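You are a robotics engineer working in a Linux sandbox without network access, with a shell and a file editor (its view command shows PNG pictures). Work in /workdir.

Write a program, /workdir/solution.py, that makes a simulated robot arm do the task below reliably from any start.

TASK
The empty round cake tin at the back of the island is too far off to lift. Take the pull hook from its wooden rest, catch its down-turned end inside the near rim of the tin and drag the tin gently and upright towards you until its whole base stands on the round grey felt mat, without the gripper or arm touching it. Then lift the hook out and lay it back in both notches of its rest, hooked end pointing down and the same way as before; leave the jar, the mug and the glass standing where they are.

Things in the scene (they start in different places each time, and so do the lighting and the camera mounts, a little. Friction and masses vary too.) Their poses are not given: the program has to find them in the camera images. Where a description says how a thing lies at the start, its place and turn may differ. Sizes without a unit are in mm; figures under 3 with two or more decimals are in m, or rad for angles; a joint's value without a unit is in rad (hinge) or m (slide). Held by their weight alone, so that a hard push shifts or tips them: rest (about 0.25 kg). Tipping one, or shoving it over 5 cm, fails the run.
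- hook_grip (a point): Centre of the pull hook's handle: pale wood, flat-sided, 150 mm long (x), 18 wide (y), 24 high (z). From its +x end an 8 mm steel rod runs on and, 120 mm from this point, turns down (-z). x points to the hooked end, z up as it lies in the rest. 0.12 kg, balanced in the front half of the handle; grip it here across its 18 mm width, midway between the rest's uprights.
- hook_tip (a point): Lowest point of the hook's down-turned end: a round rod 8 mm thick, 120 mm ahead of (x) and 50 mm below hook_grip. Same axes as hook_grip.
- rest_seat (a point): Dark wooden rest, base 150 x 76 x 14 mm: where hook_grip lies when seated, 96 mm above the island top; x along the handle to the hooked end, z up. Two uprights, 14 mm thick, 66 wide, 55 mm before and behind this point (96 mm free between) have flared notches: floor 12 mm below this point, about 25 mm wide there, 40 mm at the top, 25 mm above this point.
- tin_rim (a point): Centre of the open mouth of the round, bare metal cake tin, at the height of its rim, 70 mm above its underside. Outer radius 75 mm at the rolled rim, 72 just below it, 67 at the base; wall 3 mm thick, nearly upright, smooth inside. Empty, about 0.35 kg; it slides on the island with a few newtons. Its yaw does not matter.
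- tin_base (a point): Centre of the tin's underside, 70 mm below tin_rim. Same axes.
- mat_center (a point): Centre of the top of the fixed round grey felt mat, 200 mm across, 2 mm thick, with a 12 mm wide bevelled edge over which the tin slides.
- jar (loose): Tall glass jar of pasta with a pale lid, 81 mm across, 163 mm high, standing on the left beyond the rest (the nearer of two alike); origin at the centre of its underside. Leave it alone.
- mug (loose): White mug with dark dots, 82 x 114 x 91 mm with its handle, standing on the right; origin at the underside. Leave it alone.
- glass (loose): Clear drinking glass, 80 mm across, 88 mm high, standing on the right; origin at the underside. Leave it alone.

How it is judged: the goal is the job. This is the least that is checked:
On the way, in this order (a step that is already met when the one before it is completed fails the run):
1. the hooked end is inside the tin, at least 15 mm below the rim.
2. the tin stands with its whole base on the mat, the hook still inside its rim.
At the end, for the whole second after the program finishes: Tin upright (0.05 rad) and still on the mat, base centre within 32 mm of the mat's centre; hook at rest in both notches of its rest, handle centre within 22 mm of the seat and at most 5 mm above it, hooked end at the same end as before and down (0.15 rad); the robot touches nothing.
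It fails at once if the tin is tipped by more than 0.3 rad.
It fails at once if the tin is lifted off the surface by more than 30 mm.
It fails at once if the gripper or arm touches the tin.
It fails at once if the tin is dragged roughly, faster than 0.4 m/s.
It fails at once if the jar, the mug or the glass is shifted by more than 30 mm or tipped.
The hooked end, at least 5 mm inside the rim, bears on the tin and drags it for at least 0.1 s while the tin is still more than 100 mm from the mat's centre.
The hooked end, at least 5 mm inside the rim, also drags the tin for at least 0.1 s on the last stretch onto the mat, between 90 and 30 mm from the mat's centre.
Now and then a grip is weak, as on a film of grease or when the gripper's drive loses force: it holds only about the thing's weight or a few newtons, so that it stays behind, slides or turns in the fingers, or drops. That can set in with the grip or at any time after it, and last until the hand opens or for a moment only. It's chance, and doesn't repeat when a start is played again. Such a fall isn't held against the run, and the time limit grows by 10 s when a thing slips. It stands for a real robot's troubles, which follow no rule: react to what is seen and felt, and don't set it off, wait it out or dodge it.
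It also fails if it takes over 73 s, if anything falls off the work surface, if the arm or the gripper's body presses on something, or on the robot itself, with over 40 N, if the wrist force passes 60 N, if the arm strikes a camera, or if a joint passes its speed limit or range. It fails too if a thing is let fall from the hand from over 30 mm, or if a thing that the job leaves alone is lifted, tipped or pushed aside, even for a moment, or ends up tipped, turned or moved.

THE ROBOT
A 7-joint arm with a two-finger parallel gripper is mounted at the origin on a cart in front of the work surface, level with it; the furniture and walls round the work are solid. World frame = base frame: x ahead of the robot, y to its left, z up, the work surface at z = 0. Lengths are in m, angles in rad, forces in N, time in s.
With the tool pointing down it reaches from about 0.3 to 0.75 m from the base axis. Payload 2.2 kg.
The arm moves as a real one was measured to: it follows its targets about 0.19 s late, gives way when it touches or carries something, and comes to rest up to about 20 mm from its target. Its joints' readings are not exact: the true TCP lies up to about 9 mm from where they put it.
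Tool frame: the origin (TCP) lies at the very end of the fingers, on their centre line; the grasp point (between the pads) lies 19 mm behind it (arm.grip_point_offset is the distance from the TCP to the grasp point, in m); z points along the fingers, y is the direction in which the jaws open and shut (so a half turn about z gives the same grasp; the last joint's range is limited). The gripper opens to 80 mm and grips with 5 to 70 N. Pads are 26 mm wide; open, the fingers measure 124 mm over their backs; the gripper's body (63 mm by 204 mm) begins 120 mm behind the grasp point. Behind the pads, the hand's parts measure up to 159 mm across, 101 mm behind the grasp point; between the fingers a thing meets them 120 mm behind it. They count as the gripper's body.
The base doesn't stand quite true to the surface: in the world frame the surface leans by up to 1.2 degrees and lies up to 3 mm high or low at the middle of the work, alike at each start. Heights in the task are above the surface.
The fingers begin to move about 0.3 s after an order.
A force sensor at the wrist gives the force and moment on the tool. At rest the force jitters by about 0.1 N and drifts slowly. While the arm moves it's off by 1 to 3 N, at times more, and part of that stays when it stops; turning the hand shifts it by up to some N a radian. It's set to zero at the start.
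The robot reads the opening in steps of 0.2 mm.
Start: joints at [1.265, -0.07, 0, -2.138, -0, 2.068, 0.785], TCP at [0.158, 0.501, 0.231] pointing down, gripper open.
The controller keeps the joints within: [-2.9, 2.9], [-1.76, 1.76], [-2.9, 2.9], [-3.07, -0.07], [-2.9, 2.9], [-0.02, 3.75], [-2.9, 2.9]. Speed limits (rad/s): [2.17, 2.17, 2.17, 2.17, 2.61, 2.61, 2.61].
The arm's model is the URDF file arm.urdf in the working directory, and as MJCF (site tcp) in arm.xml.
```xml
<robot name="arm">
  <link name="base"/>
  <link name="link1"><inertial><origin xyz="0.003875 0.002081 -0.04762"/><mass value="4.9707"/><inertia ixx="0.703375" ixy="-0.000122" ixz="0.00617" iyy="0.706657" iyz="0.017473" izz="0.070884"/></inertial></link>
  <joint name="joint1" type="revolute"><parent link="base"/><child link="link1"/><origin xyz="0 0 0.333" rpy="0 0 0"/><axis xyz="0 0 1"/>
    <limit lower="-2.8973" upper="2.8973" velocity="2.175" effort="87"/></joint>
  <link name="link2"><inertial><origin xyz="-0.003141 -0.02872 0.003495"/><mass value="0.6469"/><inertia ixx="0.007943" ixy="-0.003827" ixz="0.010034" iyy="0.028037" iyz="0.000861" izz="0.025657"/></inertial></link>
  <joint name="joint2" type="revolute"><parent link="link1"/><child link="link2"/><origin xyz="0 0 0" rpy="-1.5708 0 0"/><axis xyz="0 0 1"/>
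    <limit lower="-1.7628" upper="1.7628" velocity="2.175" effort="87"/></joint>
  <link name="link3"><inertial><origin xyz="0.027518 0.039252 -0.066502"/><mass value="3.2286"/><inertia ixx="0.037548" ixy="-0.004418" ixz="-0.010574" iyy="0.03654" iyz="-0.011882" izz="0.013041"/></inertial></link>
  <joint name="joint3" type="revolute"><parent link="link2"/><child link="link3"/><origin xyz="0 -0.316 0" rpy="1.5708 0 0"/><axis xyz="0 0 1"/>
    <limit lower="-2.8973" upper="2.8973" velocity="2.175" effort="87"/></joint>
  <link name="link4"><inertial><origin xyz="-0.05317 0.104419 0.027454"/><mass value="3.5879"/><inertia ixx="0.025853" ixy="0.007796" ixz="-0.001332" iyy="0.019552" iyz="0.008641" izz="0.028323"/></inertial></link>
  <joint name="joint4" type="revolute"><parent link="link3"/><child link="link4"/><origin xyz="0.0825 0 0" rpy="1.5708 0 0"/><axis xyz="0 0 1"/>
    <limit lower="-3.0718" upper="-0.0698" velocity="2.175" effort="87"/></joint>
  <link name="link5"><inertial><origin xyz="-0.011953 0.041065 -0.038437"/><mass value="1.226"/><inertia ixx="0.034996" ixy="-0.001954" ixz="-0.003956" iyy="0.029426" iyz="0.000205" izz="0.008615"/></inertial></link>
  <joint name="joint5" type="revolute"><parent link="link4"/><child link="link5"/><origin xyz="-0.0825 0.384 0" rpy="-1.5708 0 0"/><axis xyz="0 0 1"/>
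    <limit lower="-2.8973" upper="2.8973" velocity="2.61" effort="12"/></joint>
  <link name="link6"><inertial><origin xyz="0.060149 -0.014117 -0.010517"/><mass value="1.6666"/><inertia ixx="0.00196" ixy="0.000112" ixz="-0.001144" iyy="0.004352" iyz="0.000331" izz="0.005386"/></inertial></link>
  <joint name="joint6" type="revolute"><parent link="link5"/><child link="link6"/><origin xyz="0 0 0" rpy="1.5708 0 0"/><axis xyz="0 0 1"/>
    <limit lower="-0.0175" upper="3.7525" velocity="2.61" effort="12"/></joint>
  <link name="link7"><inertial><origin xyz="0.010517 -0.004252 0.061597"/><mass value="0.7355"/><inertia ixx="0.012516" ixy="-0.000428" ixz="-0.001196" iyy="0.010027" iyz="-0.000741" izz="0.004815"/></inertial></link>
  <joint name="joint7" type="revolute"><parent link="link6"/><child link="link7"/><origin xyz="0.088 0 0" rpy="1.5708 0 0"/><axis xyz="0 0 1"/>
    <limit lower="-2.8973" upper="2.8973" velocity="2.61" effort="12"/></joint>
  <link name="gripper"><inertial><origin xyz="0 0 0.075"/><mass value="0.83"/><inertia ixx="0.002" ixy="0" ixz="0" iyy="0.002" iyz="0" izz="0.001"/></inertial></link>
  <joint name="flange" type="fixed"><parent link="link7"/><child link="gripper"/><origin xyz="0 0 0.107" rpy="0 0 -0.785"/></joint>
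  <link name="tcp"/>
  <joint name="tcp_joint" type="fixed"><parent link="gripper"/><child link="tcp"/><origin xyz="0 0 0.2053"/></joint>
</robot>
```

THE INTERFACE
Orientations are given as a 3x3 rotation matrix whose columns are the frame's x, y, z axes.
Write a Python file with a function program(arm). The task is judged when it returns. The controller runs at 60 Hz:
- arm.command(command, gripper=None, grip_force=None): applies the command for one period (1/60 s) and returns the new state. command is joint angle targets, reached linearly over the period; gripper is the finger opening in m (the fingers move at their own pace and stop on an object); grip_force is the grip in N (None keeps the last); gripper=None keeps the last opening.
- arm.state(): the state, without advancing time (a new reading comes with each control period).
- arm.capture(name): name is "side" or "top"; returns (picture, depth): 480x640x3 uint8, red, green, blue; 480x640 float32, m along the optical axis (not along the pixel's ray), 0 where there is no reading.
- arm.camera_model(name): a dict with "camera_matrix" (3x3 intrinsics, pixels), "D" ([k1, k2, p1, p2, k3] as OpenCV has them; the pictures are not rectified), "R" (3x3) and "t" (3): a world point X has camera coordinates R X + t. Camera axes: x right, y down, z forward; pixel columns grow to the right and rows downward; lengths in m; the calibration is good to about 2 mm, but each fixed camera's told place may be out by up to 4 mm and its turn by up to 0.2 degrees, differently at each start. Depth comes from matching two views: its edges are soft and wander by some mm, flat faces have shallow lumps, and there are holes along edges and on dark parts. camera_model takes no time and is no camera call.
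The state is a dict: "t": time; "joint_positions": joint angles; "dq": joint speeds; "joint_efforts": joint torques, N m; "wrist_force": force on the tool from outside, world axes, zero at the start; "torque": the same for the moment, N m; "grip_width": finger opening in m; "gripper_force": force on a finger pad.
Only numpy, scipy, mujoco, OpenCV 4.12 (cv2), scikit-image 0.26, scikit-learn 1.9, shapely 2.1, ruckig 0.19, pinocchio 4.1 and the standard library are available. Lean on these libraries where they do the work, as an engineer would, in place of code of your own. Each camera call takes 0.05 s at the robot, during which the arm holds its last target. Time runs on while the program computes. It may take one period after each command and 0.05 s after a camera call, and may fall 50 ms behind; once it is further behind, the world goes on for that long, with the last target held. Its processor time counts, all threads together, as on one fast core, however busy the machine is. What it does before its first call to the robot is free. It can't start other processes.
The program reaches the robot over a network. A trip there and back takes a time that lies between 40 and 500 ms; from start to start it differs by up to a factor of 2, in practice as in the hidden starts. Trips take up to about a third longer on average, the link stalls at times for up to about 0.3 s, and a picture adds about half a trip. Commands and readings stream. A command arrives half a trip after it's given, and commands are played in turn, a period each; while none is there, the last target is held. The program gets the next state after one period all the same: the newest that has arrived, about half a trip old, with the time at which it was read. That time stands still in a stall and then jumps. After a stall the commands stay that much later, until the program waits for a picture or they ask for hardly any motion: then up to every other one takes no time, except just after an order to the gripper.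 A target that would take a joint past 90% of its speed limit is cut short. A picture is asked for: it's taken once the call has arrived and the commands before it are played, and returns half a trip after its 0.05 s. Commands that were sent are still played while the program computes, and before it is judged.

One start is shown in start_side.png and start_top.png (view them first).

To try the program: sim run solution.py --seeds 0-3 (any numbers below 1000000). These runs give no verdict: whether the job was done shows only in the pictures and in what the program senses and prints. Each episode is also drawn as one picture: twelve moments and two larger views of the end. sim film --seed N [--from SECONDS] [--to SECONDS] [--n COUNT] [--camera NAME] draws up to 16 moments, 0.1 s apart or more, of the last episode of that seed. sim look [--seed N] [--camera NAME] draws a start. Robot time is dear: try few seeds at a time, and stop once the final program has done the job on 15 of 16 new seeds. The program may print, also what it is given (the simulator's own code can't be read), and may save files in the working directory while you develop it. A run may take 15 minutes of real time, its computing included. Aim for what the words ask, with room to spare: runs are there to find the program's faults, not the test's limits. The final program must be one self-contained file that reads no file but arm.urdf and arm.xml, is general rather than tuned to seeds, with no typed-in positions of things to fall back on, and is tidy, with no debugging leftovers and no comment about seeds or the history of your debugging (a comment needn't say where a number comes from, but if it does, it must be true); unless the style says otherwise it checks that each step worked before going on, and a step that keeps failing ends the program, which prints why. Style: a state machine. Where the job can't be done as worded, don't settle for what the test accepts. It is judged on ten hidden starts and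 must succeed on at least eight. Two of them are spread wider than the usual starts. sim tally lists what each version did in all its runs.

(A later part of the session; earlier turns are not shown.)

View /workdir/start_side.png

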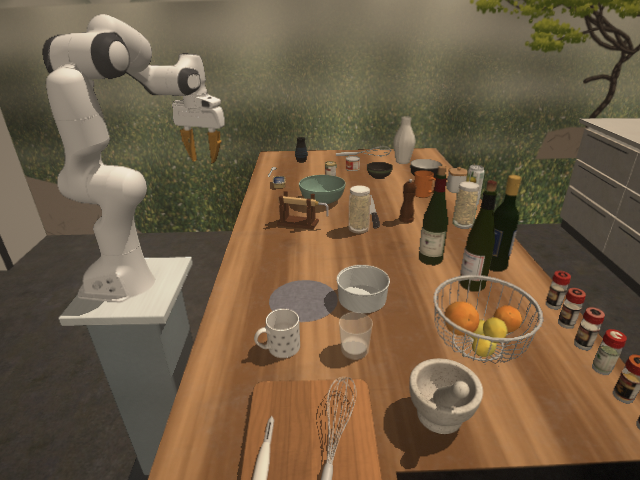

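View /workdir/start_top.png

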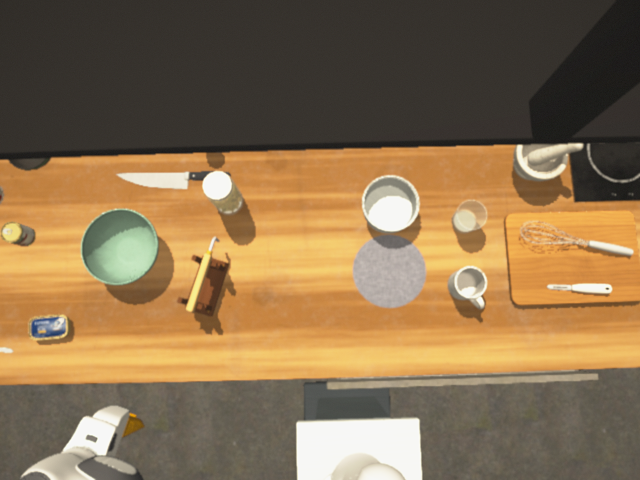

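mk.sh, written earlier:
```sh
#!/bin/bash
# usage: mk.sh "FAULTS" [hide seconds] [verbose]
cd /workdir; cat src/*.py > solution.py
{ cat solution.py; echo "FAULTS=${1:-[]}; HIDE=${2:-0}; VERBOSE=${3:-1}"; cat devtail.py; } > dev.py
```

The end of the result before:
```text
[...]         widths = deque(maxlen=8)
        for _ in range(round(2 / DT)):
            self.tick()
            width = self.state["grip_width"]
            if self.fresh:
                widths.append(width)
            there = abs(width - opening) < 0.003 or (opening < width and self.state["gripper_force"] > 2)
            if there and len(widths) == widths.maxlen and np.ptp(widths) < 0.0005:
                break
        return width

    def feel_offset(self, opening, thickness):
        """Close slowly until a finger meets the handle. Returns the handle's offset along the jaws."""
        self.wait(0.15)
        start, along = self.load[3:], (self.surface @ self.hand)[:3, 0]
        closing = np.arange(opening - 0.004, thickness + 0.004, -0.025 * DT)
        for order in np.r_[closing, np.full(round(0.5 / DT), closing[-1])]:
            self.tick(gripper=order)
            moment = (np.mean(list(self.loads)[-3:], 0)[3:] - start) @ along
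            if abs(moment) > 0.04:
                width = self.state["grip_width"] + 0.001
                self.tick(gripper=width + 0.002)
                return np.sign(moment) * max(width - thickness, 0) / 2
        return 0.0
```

```bash
cd /workdir && ./mk.sh && time sim run solution.py --seeds 200-203
```

```text
seed 200: ran (35.38 s, 1.9 s of it while the program computed)
  peaks (forces smoothed over 0.04 s; joint_speed as a share of its limit): {'wrist_N': 4.58, 'joint_speed': 0.39}
  printed:
    done: tin 2 mm from the mat's centre, hook 2 mm from its seat
seed 201: ran (34.93 s, 1.85 s of it while the program computed)
  peaks (forces smoothed over 0.04 s; joint_speed as a share of its limit): {'wrist_N': 4.62, 'joint_speed': 0.47}
  printed:
    done: tin 9 mm from the mat's centre, hook 2 mm from its seat
seed 202: ran (36.76 s, 1.91 s of it while the program computed)
  peaks (forces smoothed over 0.04 s; joint_speed as a share of its limit): {'wrist_N': 4.56, 'joint_speed': 0.46}
  printed:
    done: tin 3 mm from the mat's centre, hook 1 mm from its seat
seed 203: ran (35.93 s, 1.96 s of it while the program computed)
  peaks (forces smoothed over 0.04 s; joint_speed as a share of its limit): {'wrist_N': 5.74, 'joint_speed': 0.42}
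  printed:
    done: tin 5 mm from the mat's centre, hook 6 mm from its seat
seed 200 drawn, picture: /workdir/pics/film_54_200.png
seed 201 drawn, picture: /workdir/pics/film_54_201.png
seed 202 drawn, picture: /workdir/pics/film_54_202.png
seed 203 drawn, picture: /workdir/pics/film_54_203.png
4 run

real	1m0.178s
user	0m0.022s
sys	0m0.012s
```

View /workdir/pics/film_54_201.png

View /workdir/pics/film_54_203.png

View /workdir/pics/film_54_200.png

View /workdir/pics/film_54_202.png

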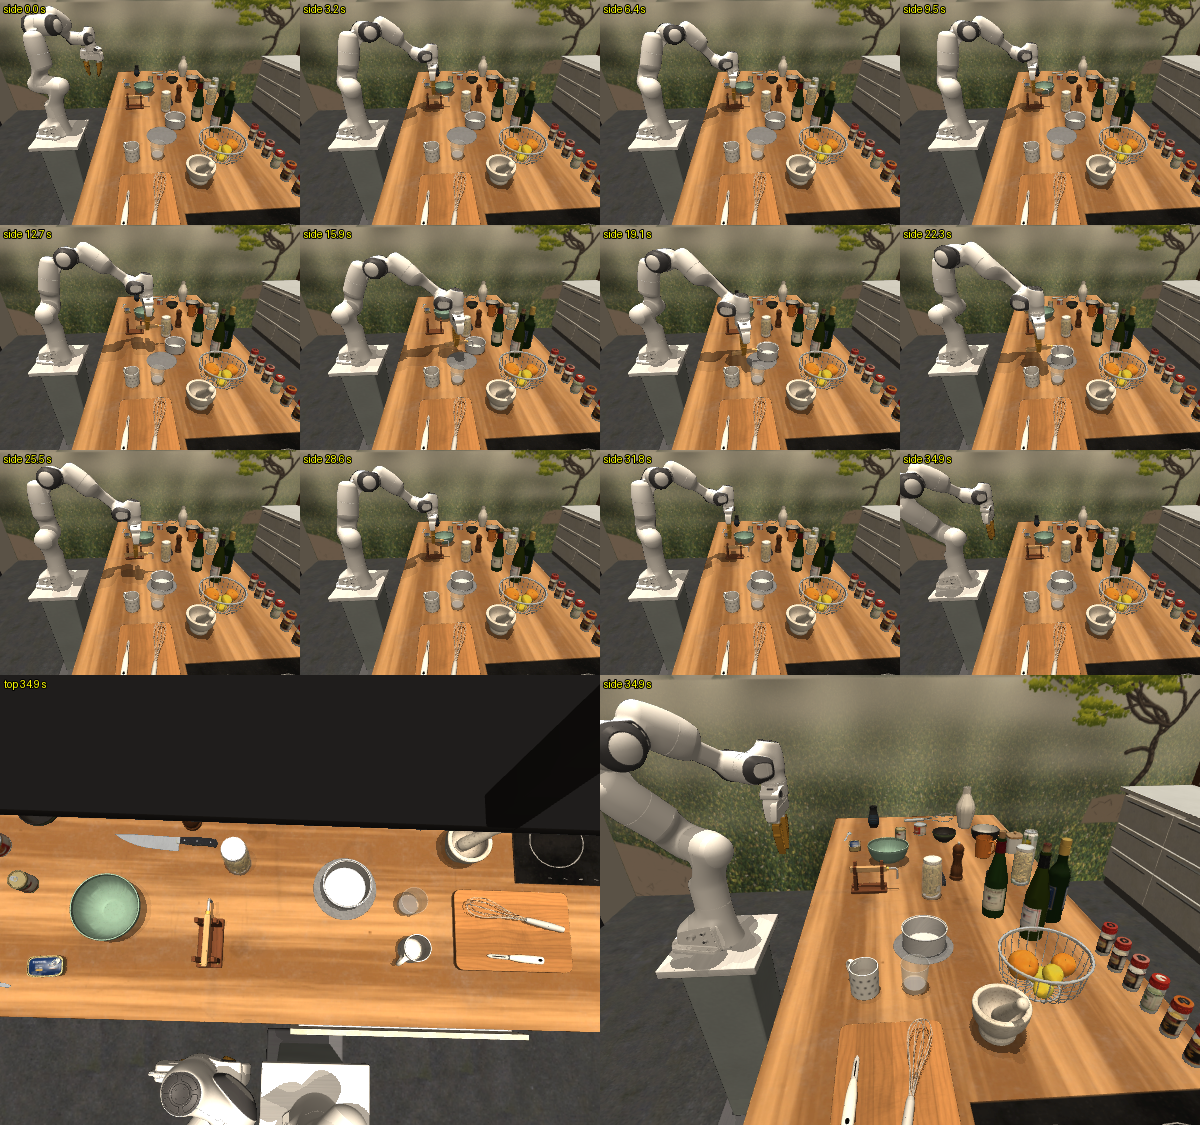

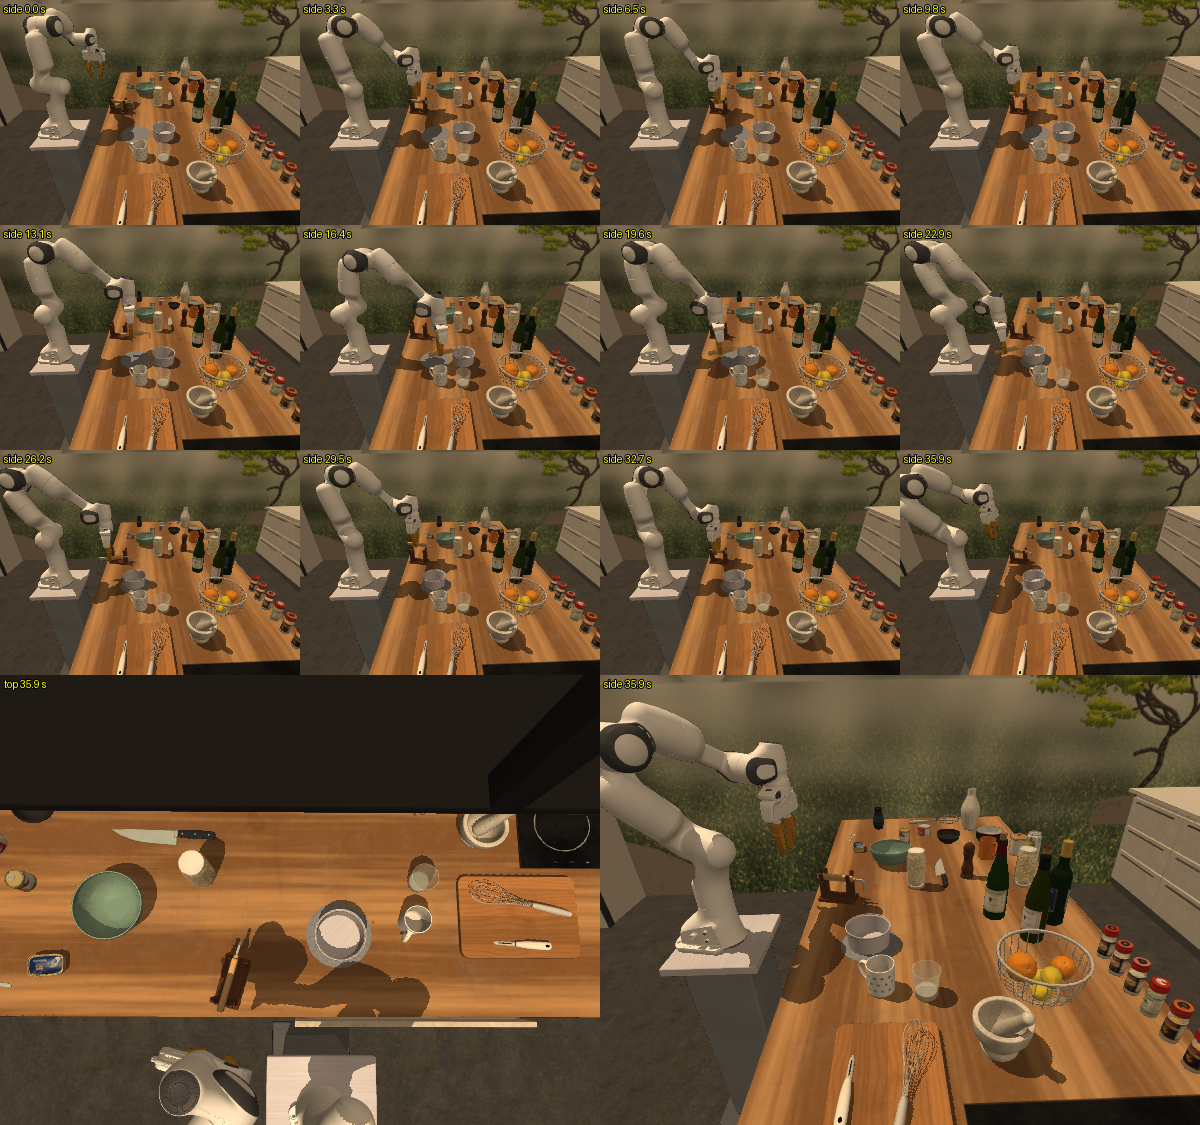

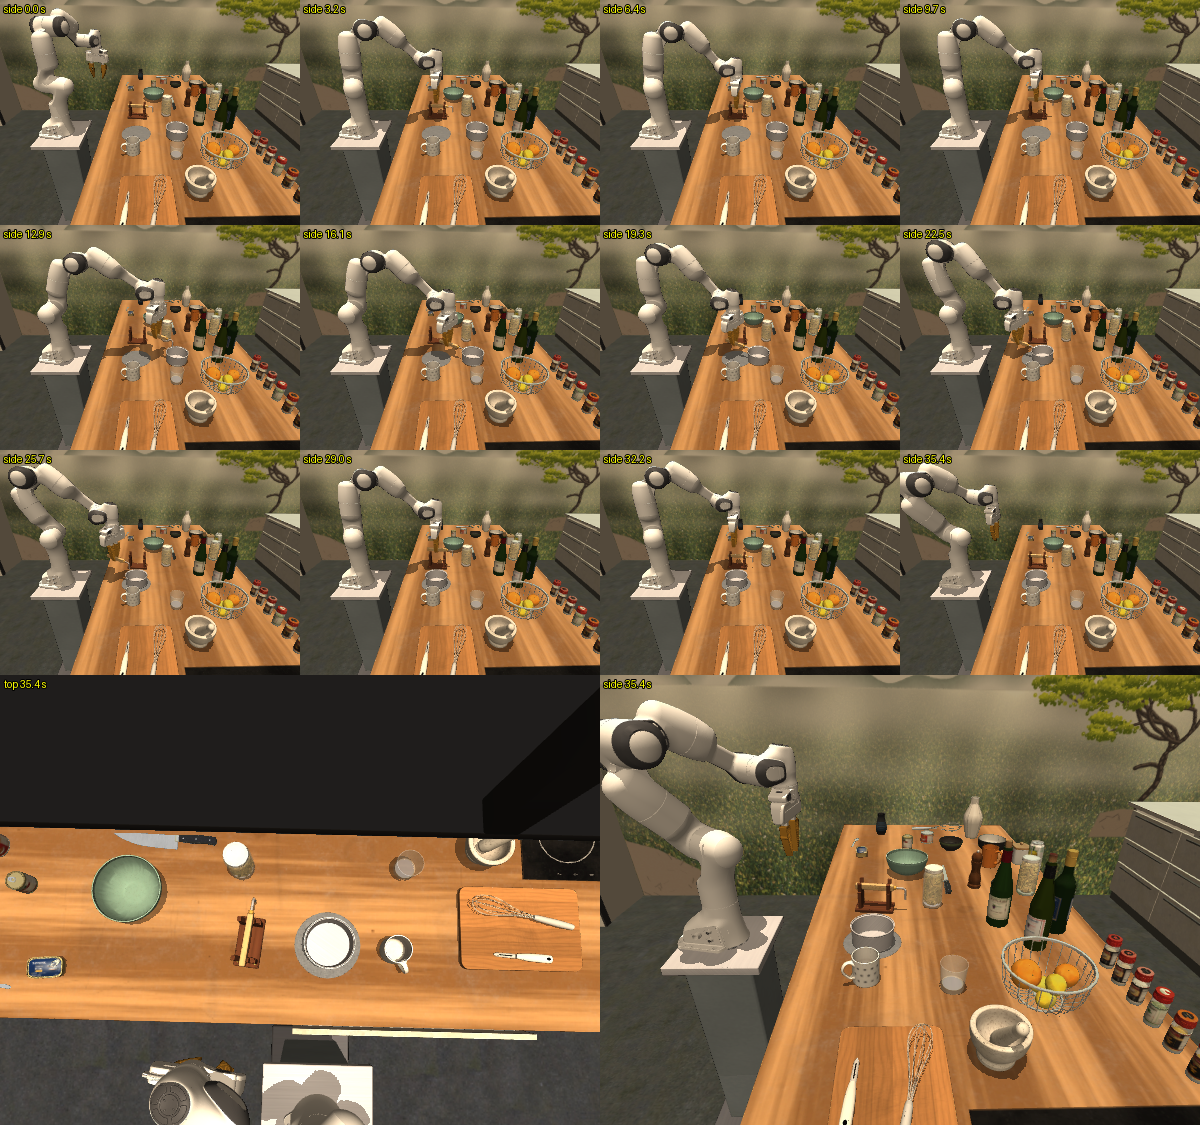

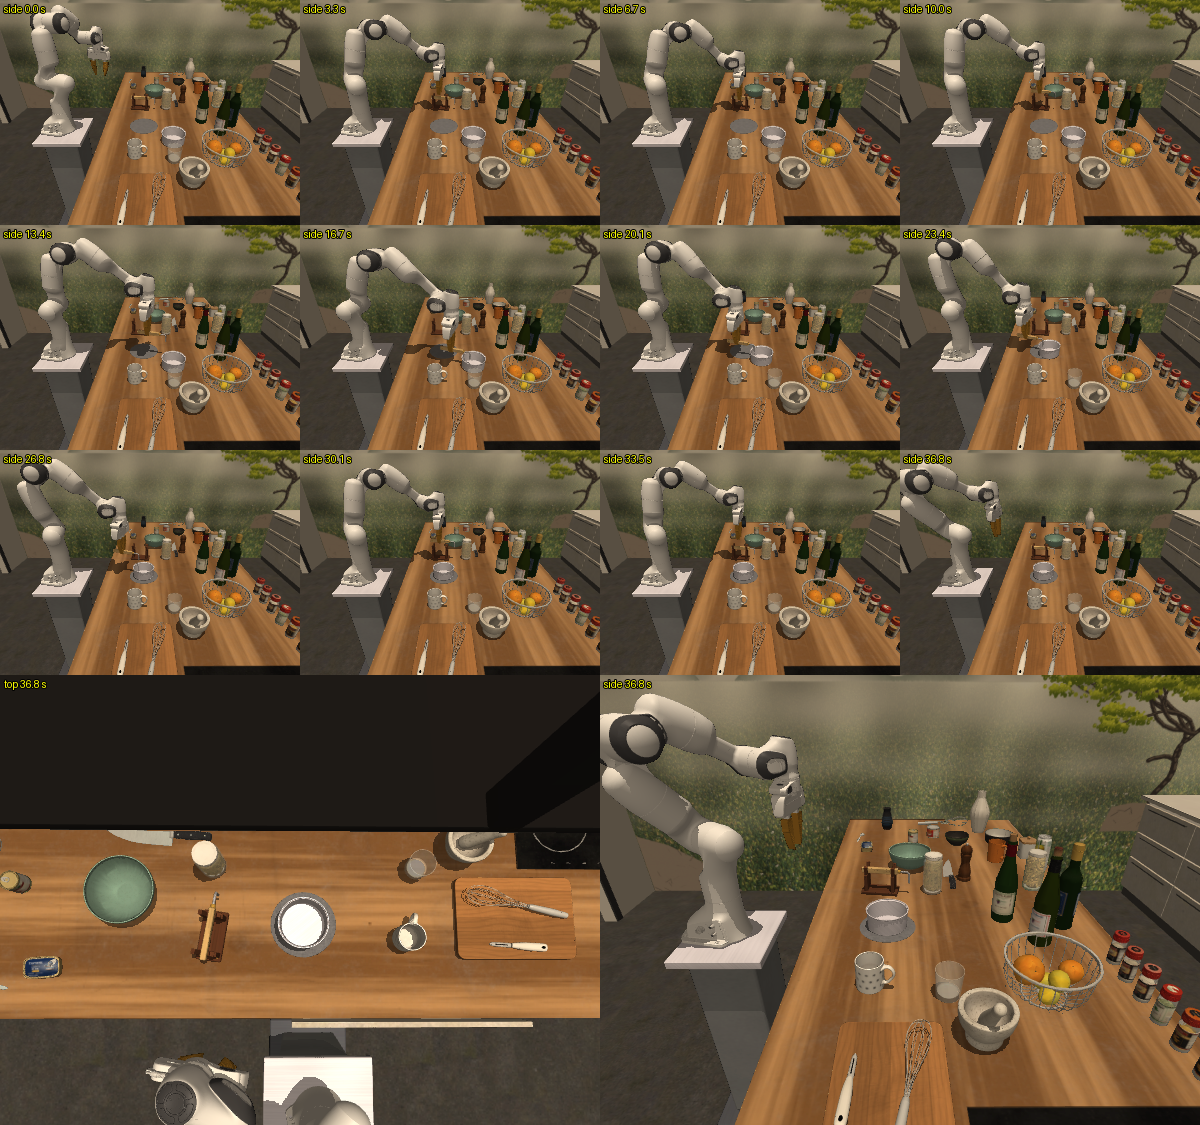

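```bash
cd /workdir && sim run solution.py --seeds 204-207
```

```text
seed 204: ran (40.0 s, 2.04 s of it while the program computed)
  peaks (forces smoothed over 0.04 s; joint_speed as a share of its limit): {'wrist_N': 4.56, 'joint_speed': 0.59}
  printed:
    done: tin 2 mm from the mat's centre, hook 2 mm from its seat
seed 205: ran (36.18 s, 1.95 s of it while the program computed)
  peaks (forces smoothed over 0.04 s; joint_speed as a share of its limit): {'wrist_N': 4.63, 'joint_speed': 0.49}
  printed:
    done: tin 10 mm from the mat's centre, hook 3 mm from its seat
seed 206: ran (35.63 s, 1.9 s of it while the program computed)
  peaks (forces smoothed over 0.04 s; joint_speed as a share of its limit): {'wrist_N': 4.72, 'joint_speed': 0.4}
  printed:
    done: tin 3 mm from the mat's centre, hook 4 mm from its seat
seed 207: ran (36.94 s, 2.02 s of it while the program computed)
  peaks (forces smoothed over 0.04 s; joint_speed as a share of its limit): {'wrist_N': 4.61, 'joint_speed': 0.49}
  printed:
    done: tin 3 mm from the mat's centre, hook 6 mm from its seat
seed 204 drawn, picture: /workdir/pics/film_58_204.png
seed 205 drawn, picture: /workdir/pics/film_58_205.png
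seed 206 drawn, picture: /workdir/pics/film_58_206.png
seed 207 drawn, picture: /workdir/pics/film_58_207.png
4 run
```

```bash
cd /workdir && cat > ends.py <<'E'
import sys,cv2,glob,numpy as np
rows=[]
for s in sys.argv[1:]:
    im=cv2.imread(sorted(glob.glob(f'pics/film_*_{s}.png'))[-1])
    a=im[800:1040,80:560]; b=im[830:1070,780:1100]; c=im[225:450,300:1200]
    c=cv2.copyMakeBorder(c,0,15,0,0,cv2.BORDER_CONSTANT)
    r=np.hstack([c,a,b]); cv2.putText(r,s,(905,20),0,.7,(0,255,255),2); rows.append(r)
cv2.imwrite('m.png',np.vstack(rows))
E
python3 ends.py 204 205 206 207
```

View /workdir/m.png

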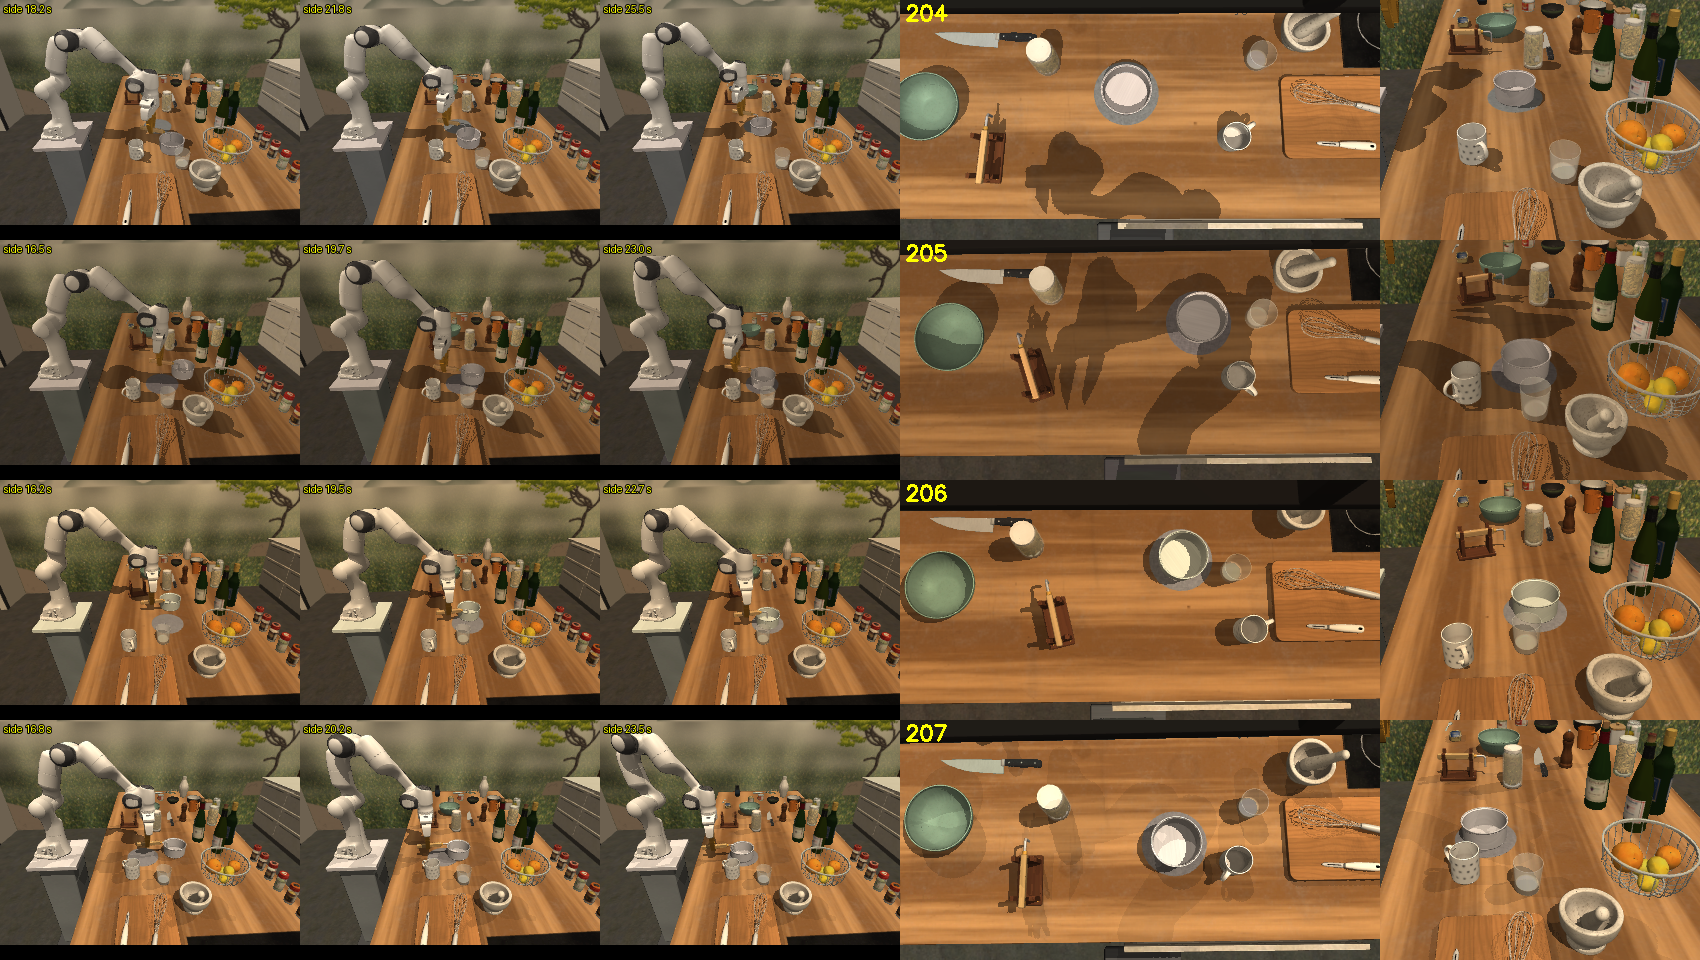

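```bash
cd /workdir && sim run solution.py --seeds 208-211 && python3 ends.py 208 209 210 211
```

View /workdir/m.png

```text
seed 208: ran (46.02 s, 2.62 s of it while the program computed)
  peaks (forces smoothed over 0.04 s; joint_speed as a share of its limit): {'wrist_N': 4.69, 'joint_speed': 0.49}
  printed:
    9.6 s: the hook is out of the hand
    13.2 s: the hook has to be taken again
    done: tin 7 mm from the mat's centre, hook 4 mm from its seat
seed 209: ran (34.71 s, 1.82 s of it while the program computed)
  peaks (forces smoothed over 0.04 s; joint_speed as a share of its limit): {'wrist_N': 4.68, 'joint_speed': 0.41}
  printed:
    done: tin 1 mm from the mat's centre, hook 1 mm from its seat
seed 210: ran (58.33 s, 3.02 s of it while the program computed)
  peaks (forces smoothed over 0.04 s; joint_speed as a share of its limit): {'wrist_N': 4.77, 'joint_speed': 0.52}
  printed:
    12.6 s: the grip has slackened
    20.6 s: the hook has to be taken again
    done: tin 0 mm from the mat's centre, hook 2 mm from its seat
seed 211: ran (36.27 s, 1.78 s of it while the program computed)
  peaks (forces smoothed over 0.04 s; joint_speed as a share of its limit): {'wrist_N': 4.82, 'joint_speed': 0.39}
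  printed:
    done: tin 4 mm from the mat's centre, hook 1 mm from its seat
seed 208 drawn, picture: /workdir/pics/film_62_208.png
seed 209 drawn, picture: /workdir/pics/film_62_209.png
seed 210 drawn, picture: /workdir/pics/film_62_210.png
seed 211 drawn, picture: /workdir/pics/film_62_211.png
4 run
```

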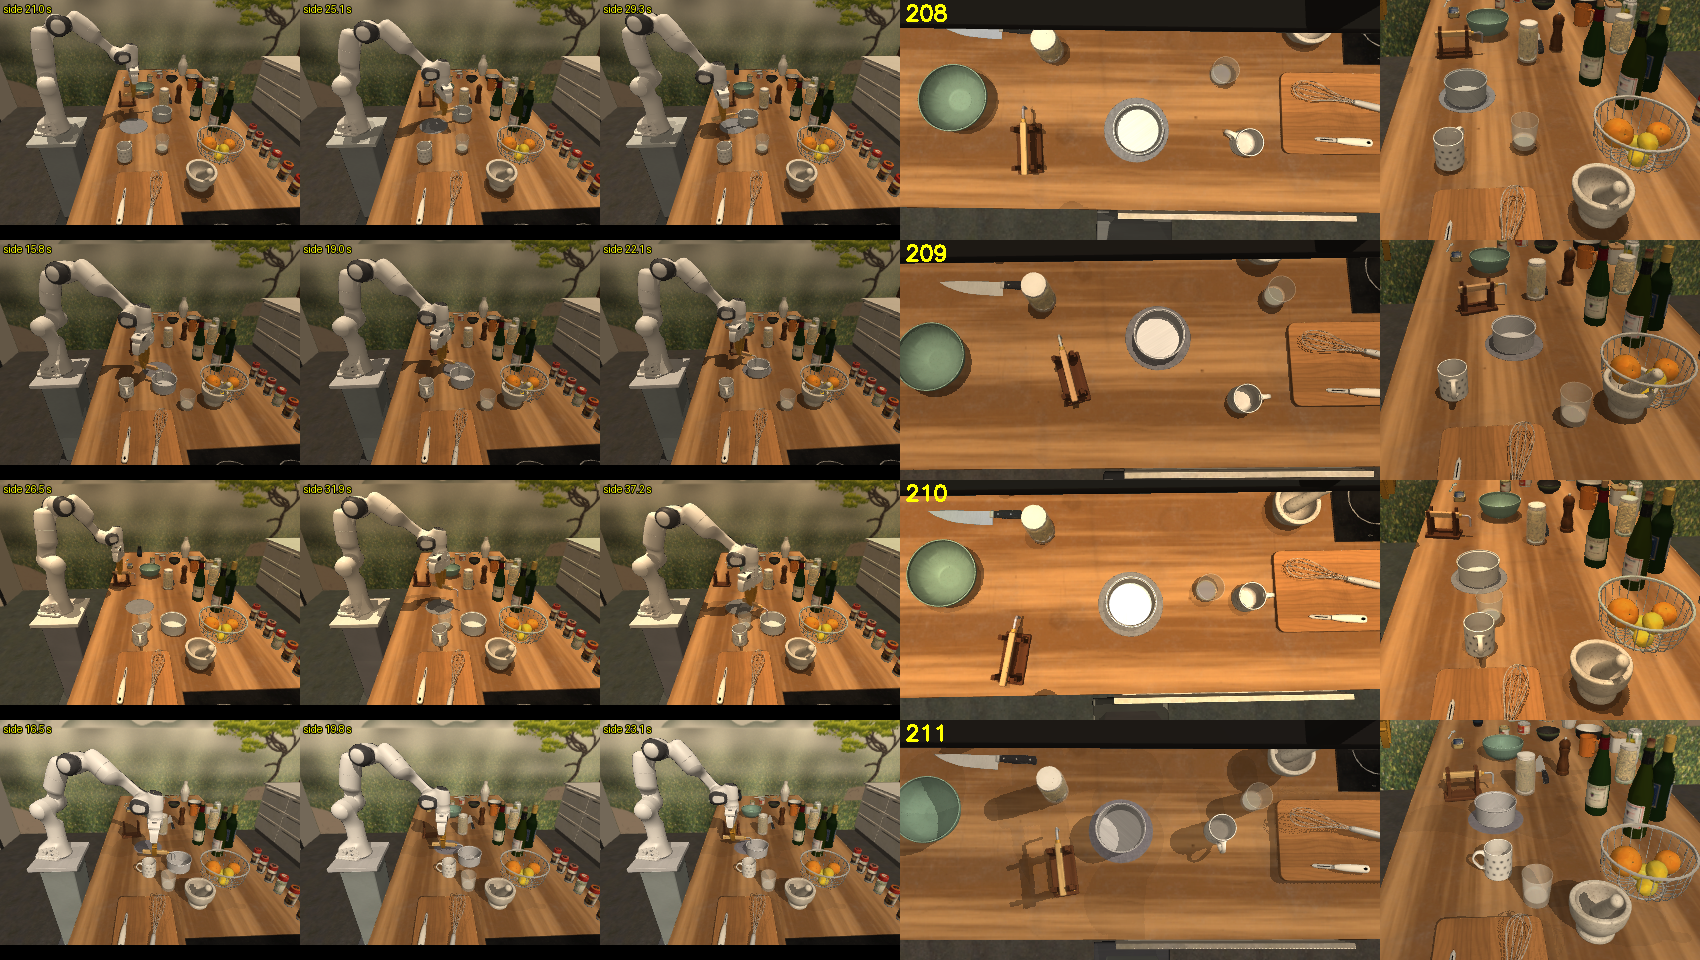

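```bash
cd /workdir && sim film --seed 210 --from 8 --to 19 --n 12 --camera side; sim film --seed 208 --from 7.5 --to 11 --n 8 --camera side
```

```text
picture: /workdir/pics/part_2_210.png
picture: /workdir/pics/part_3_208.png
```

View /workdir/pics/part_2_210.png

View /workdir/pics/part_3_208.png

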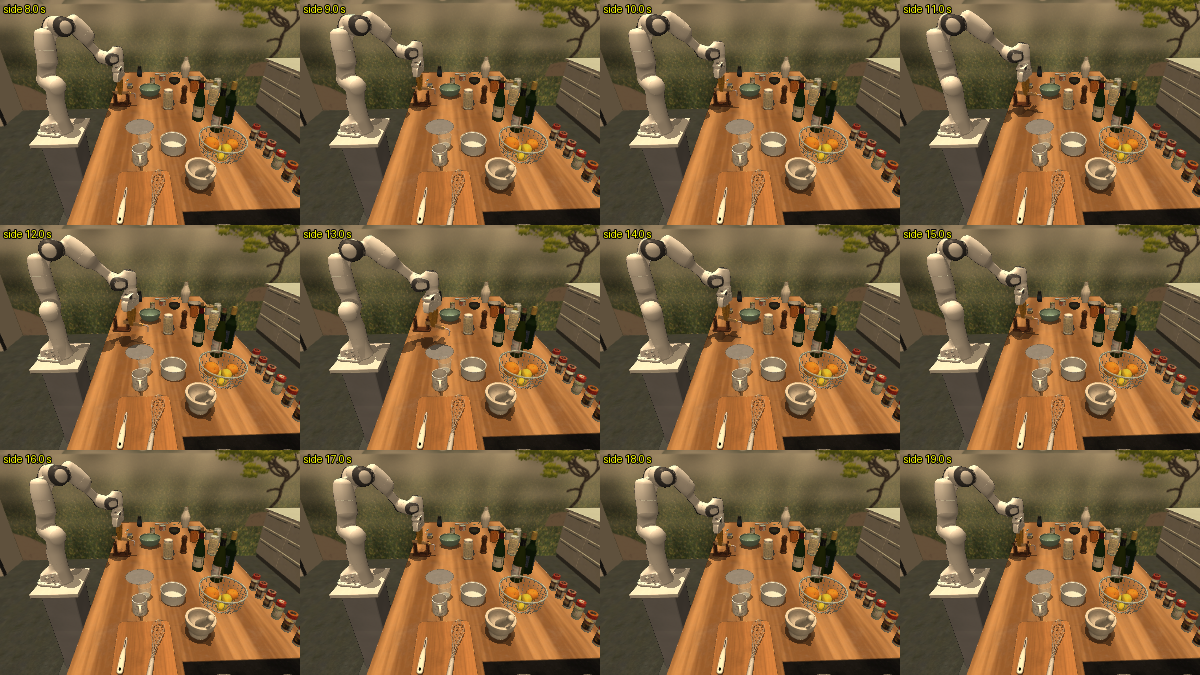

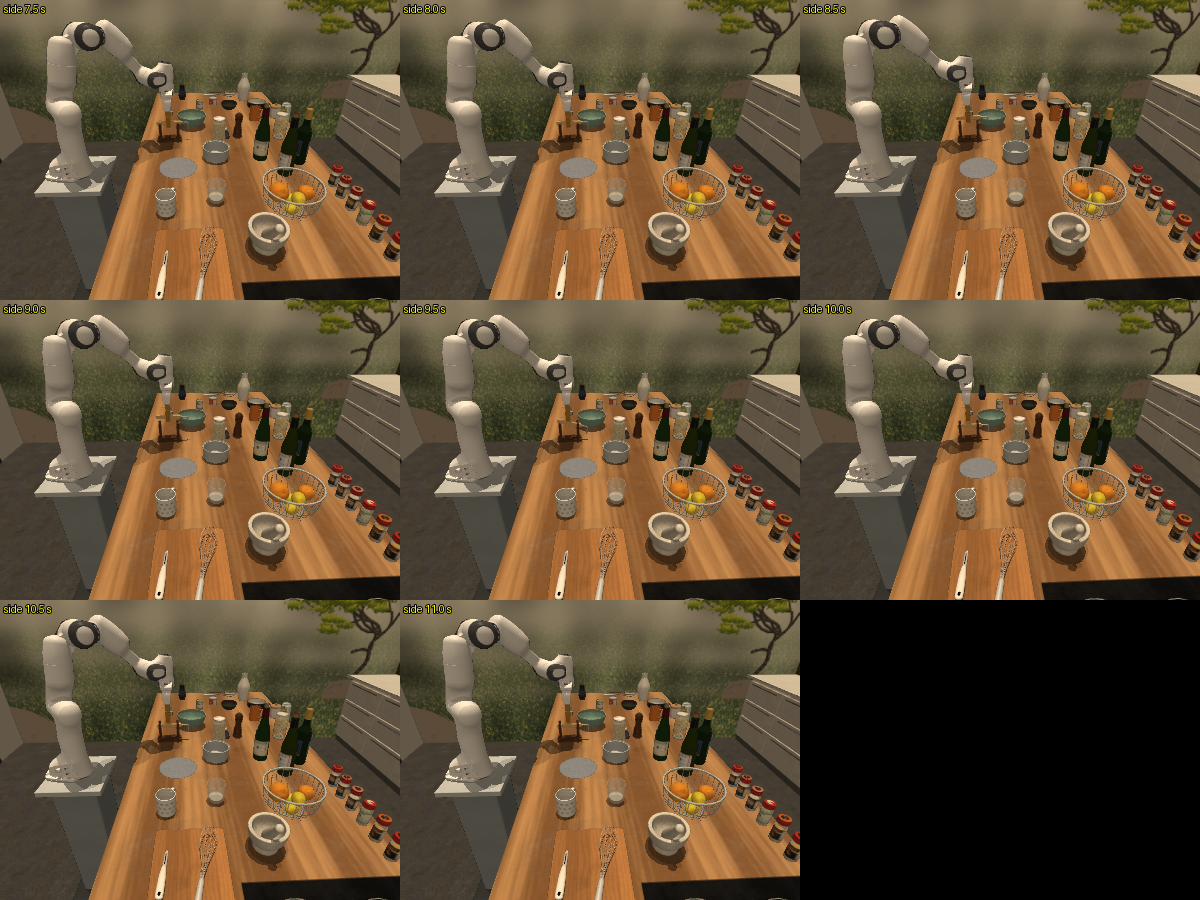

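```bash
cd /workdir && sim run solution.py --seeds 212-215 && python3 ends.py 212 213 214 215; sim tally | tail -4
```

View /workdir/m.png

```text
seed 212: ran (36.18 s, 1.92 s of it while the program computed)
  peaks (forces smoothed over 0.04 s; joint_speed as a share of its limit): {'wrist_N': 5.28, 'joint_speed': 0.38}
  printed:
    done: tin 3 mm from the mat's centre, hook 5 mm from its seat
seed 213: ran (36.31 s, 1.84 s of it while the program computed)
  peaks (forces smoothed over 0.04 s; joint_speed as a share of its limit): {'wrist_N': 4.1, 'joint_speed': 0.5}
  printed:
    done: tin 1 mm from the mat's centre, hook 0 mm from its seat
seed 214: ran (34.43 s, 1.8 s of it while the program computed)
  peaks (forces smoothed over 0.04 s; joint_speed as a share of its limit): {'wrist_N': 4.77, 'joint_speed': 0.38}
  printed:
    done: tin 7 mm from the mat's centre, hook 1 mm from its seat
seed 215: ran (35.3 s, 1.84 s of it while the program computed)
  peaks (forces smoothed over 0.04 s; joint_speed as a share of its limit): {'wrist_N': 4.61, 'joint_speed': 0.46}
  printed:
    done: tin 6 mm from the mat's centre, hook 1 mm from its seat
seed 212 drawn, picture: /workdir/pics/film_66_212.png
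seed 213 drawn, picture: /workdir/pics/film_66_213.png
seed 214 drawn, picture: /workdir/pics/film_66_214.png
seed 215 drawn, picture: /workdir/pics/film_66_215.png
4 run
version 13, dev.py: 4 runs, on seeds 0,3,6-7; peak wrist force 14 N, highest fall 85 mm, largest shift of a thing to be left alone 0 mm
version 14, dev2.py: 2 runs, on seeds 0,11; peak wrist force 4 N, highest fall 0 mm, largest shift of a thing to be left alone 0 mm
version 15, dev2.py: 2 runs, on seeds 0,10; peak wrist force 14 N, highest fall 90 mm, largest shift of a thing to be left alone 0 mm
version 16, solution.py as it stands: 16 runs, on seeds 200-215; peak wrist force 6 N, highest fall 4 mm, largest shift of a thing to be left alone 0 mm
```

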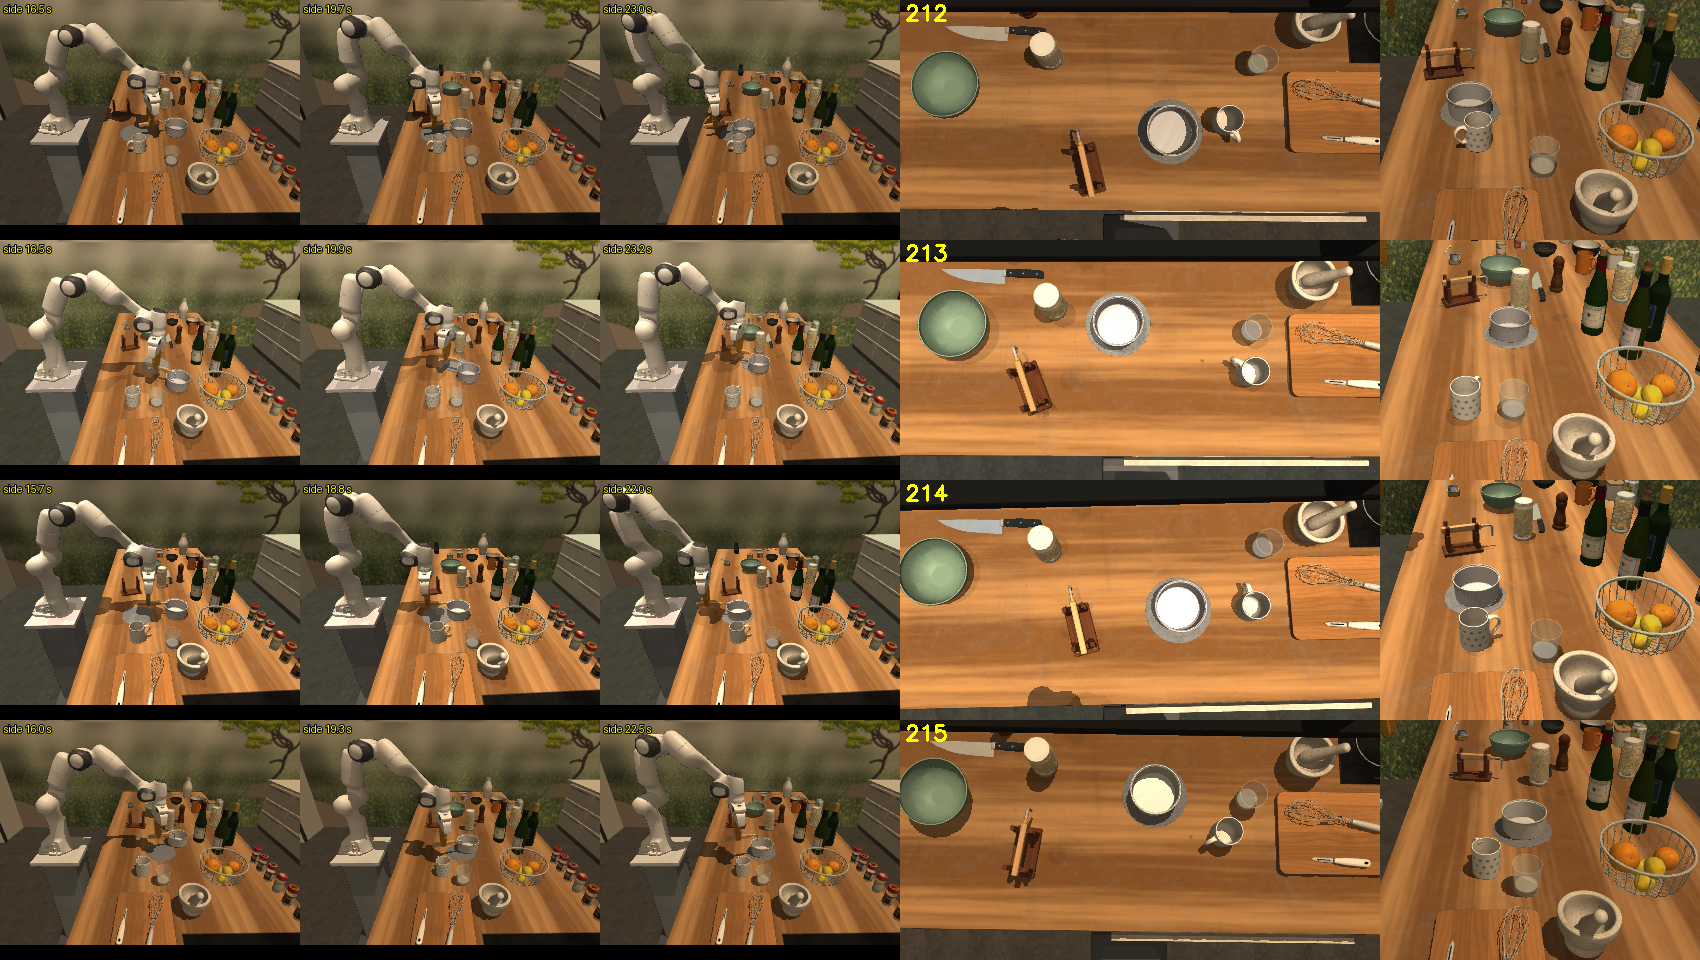

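```bash
cd /workdir && cat src/*.py | cmp - solution.py && grep -niE "seed|debug|todo|pickle|imwrite|open\(|np\.save|np\.load" solution.py; grep -n "print(" solution.py; python3 -m pyflakes solution.py 2>&1 | head; python3 - <<'E'
import ast,re
src=open('/workdir/solution.py').read()
t=ast.parse(src)
names=[n.name for n in ast.walk(t) if isinstance(n,(ast.FunctionDef,ast.ClassDef))]+[x.id for n in ast.walk(t) if isinstance(n,ast.Assign) for x in n.targets if isinstance(x,ast.Name) and x.id.isupper()]
print("used once:",[n for n in set(names) if len(re.findall(r'\b'+n+r'\b',src))<2])
E
```

```text
822:        print(f"{self.robot.state['t']:.1f} s: {why}")
1250:            print(f"done: tin {1000 * self.tin_to_mat():.0f} mm from the mat's centre, "
1351:        print(f"stopped: {reason}")
used once: ['program']
```

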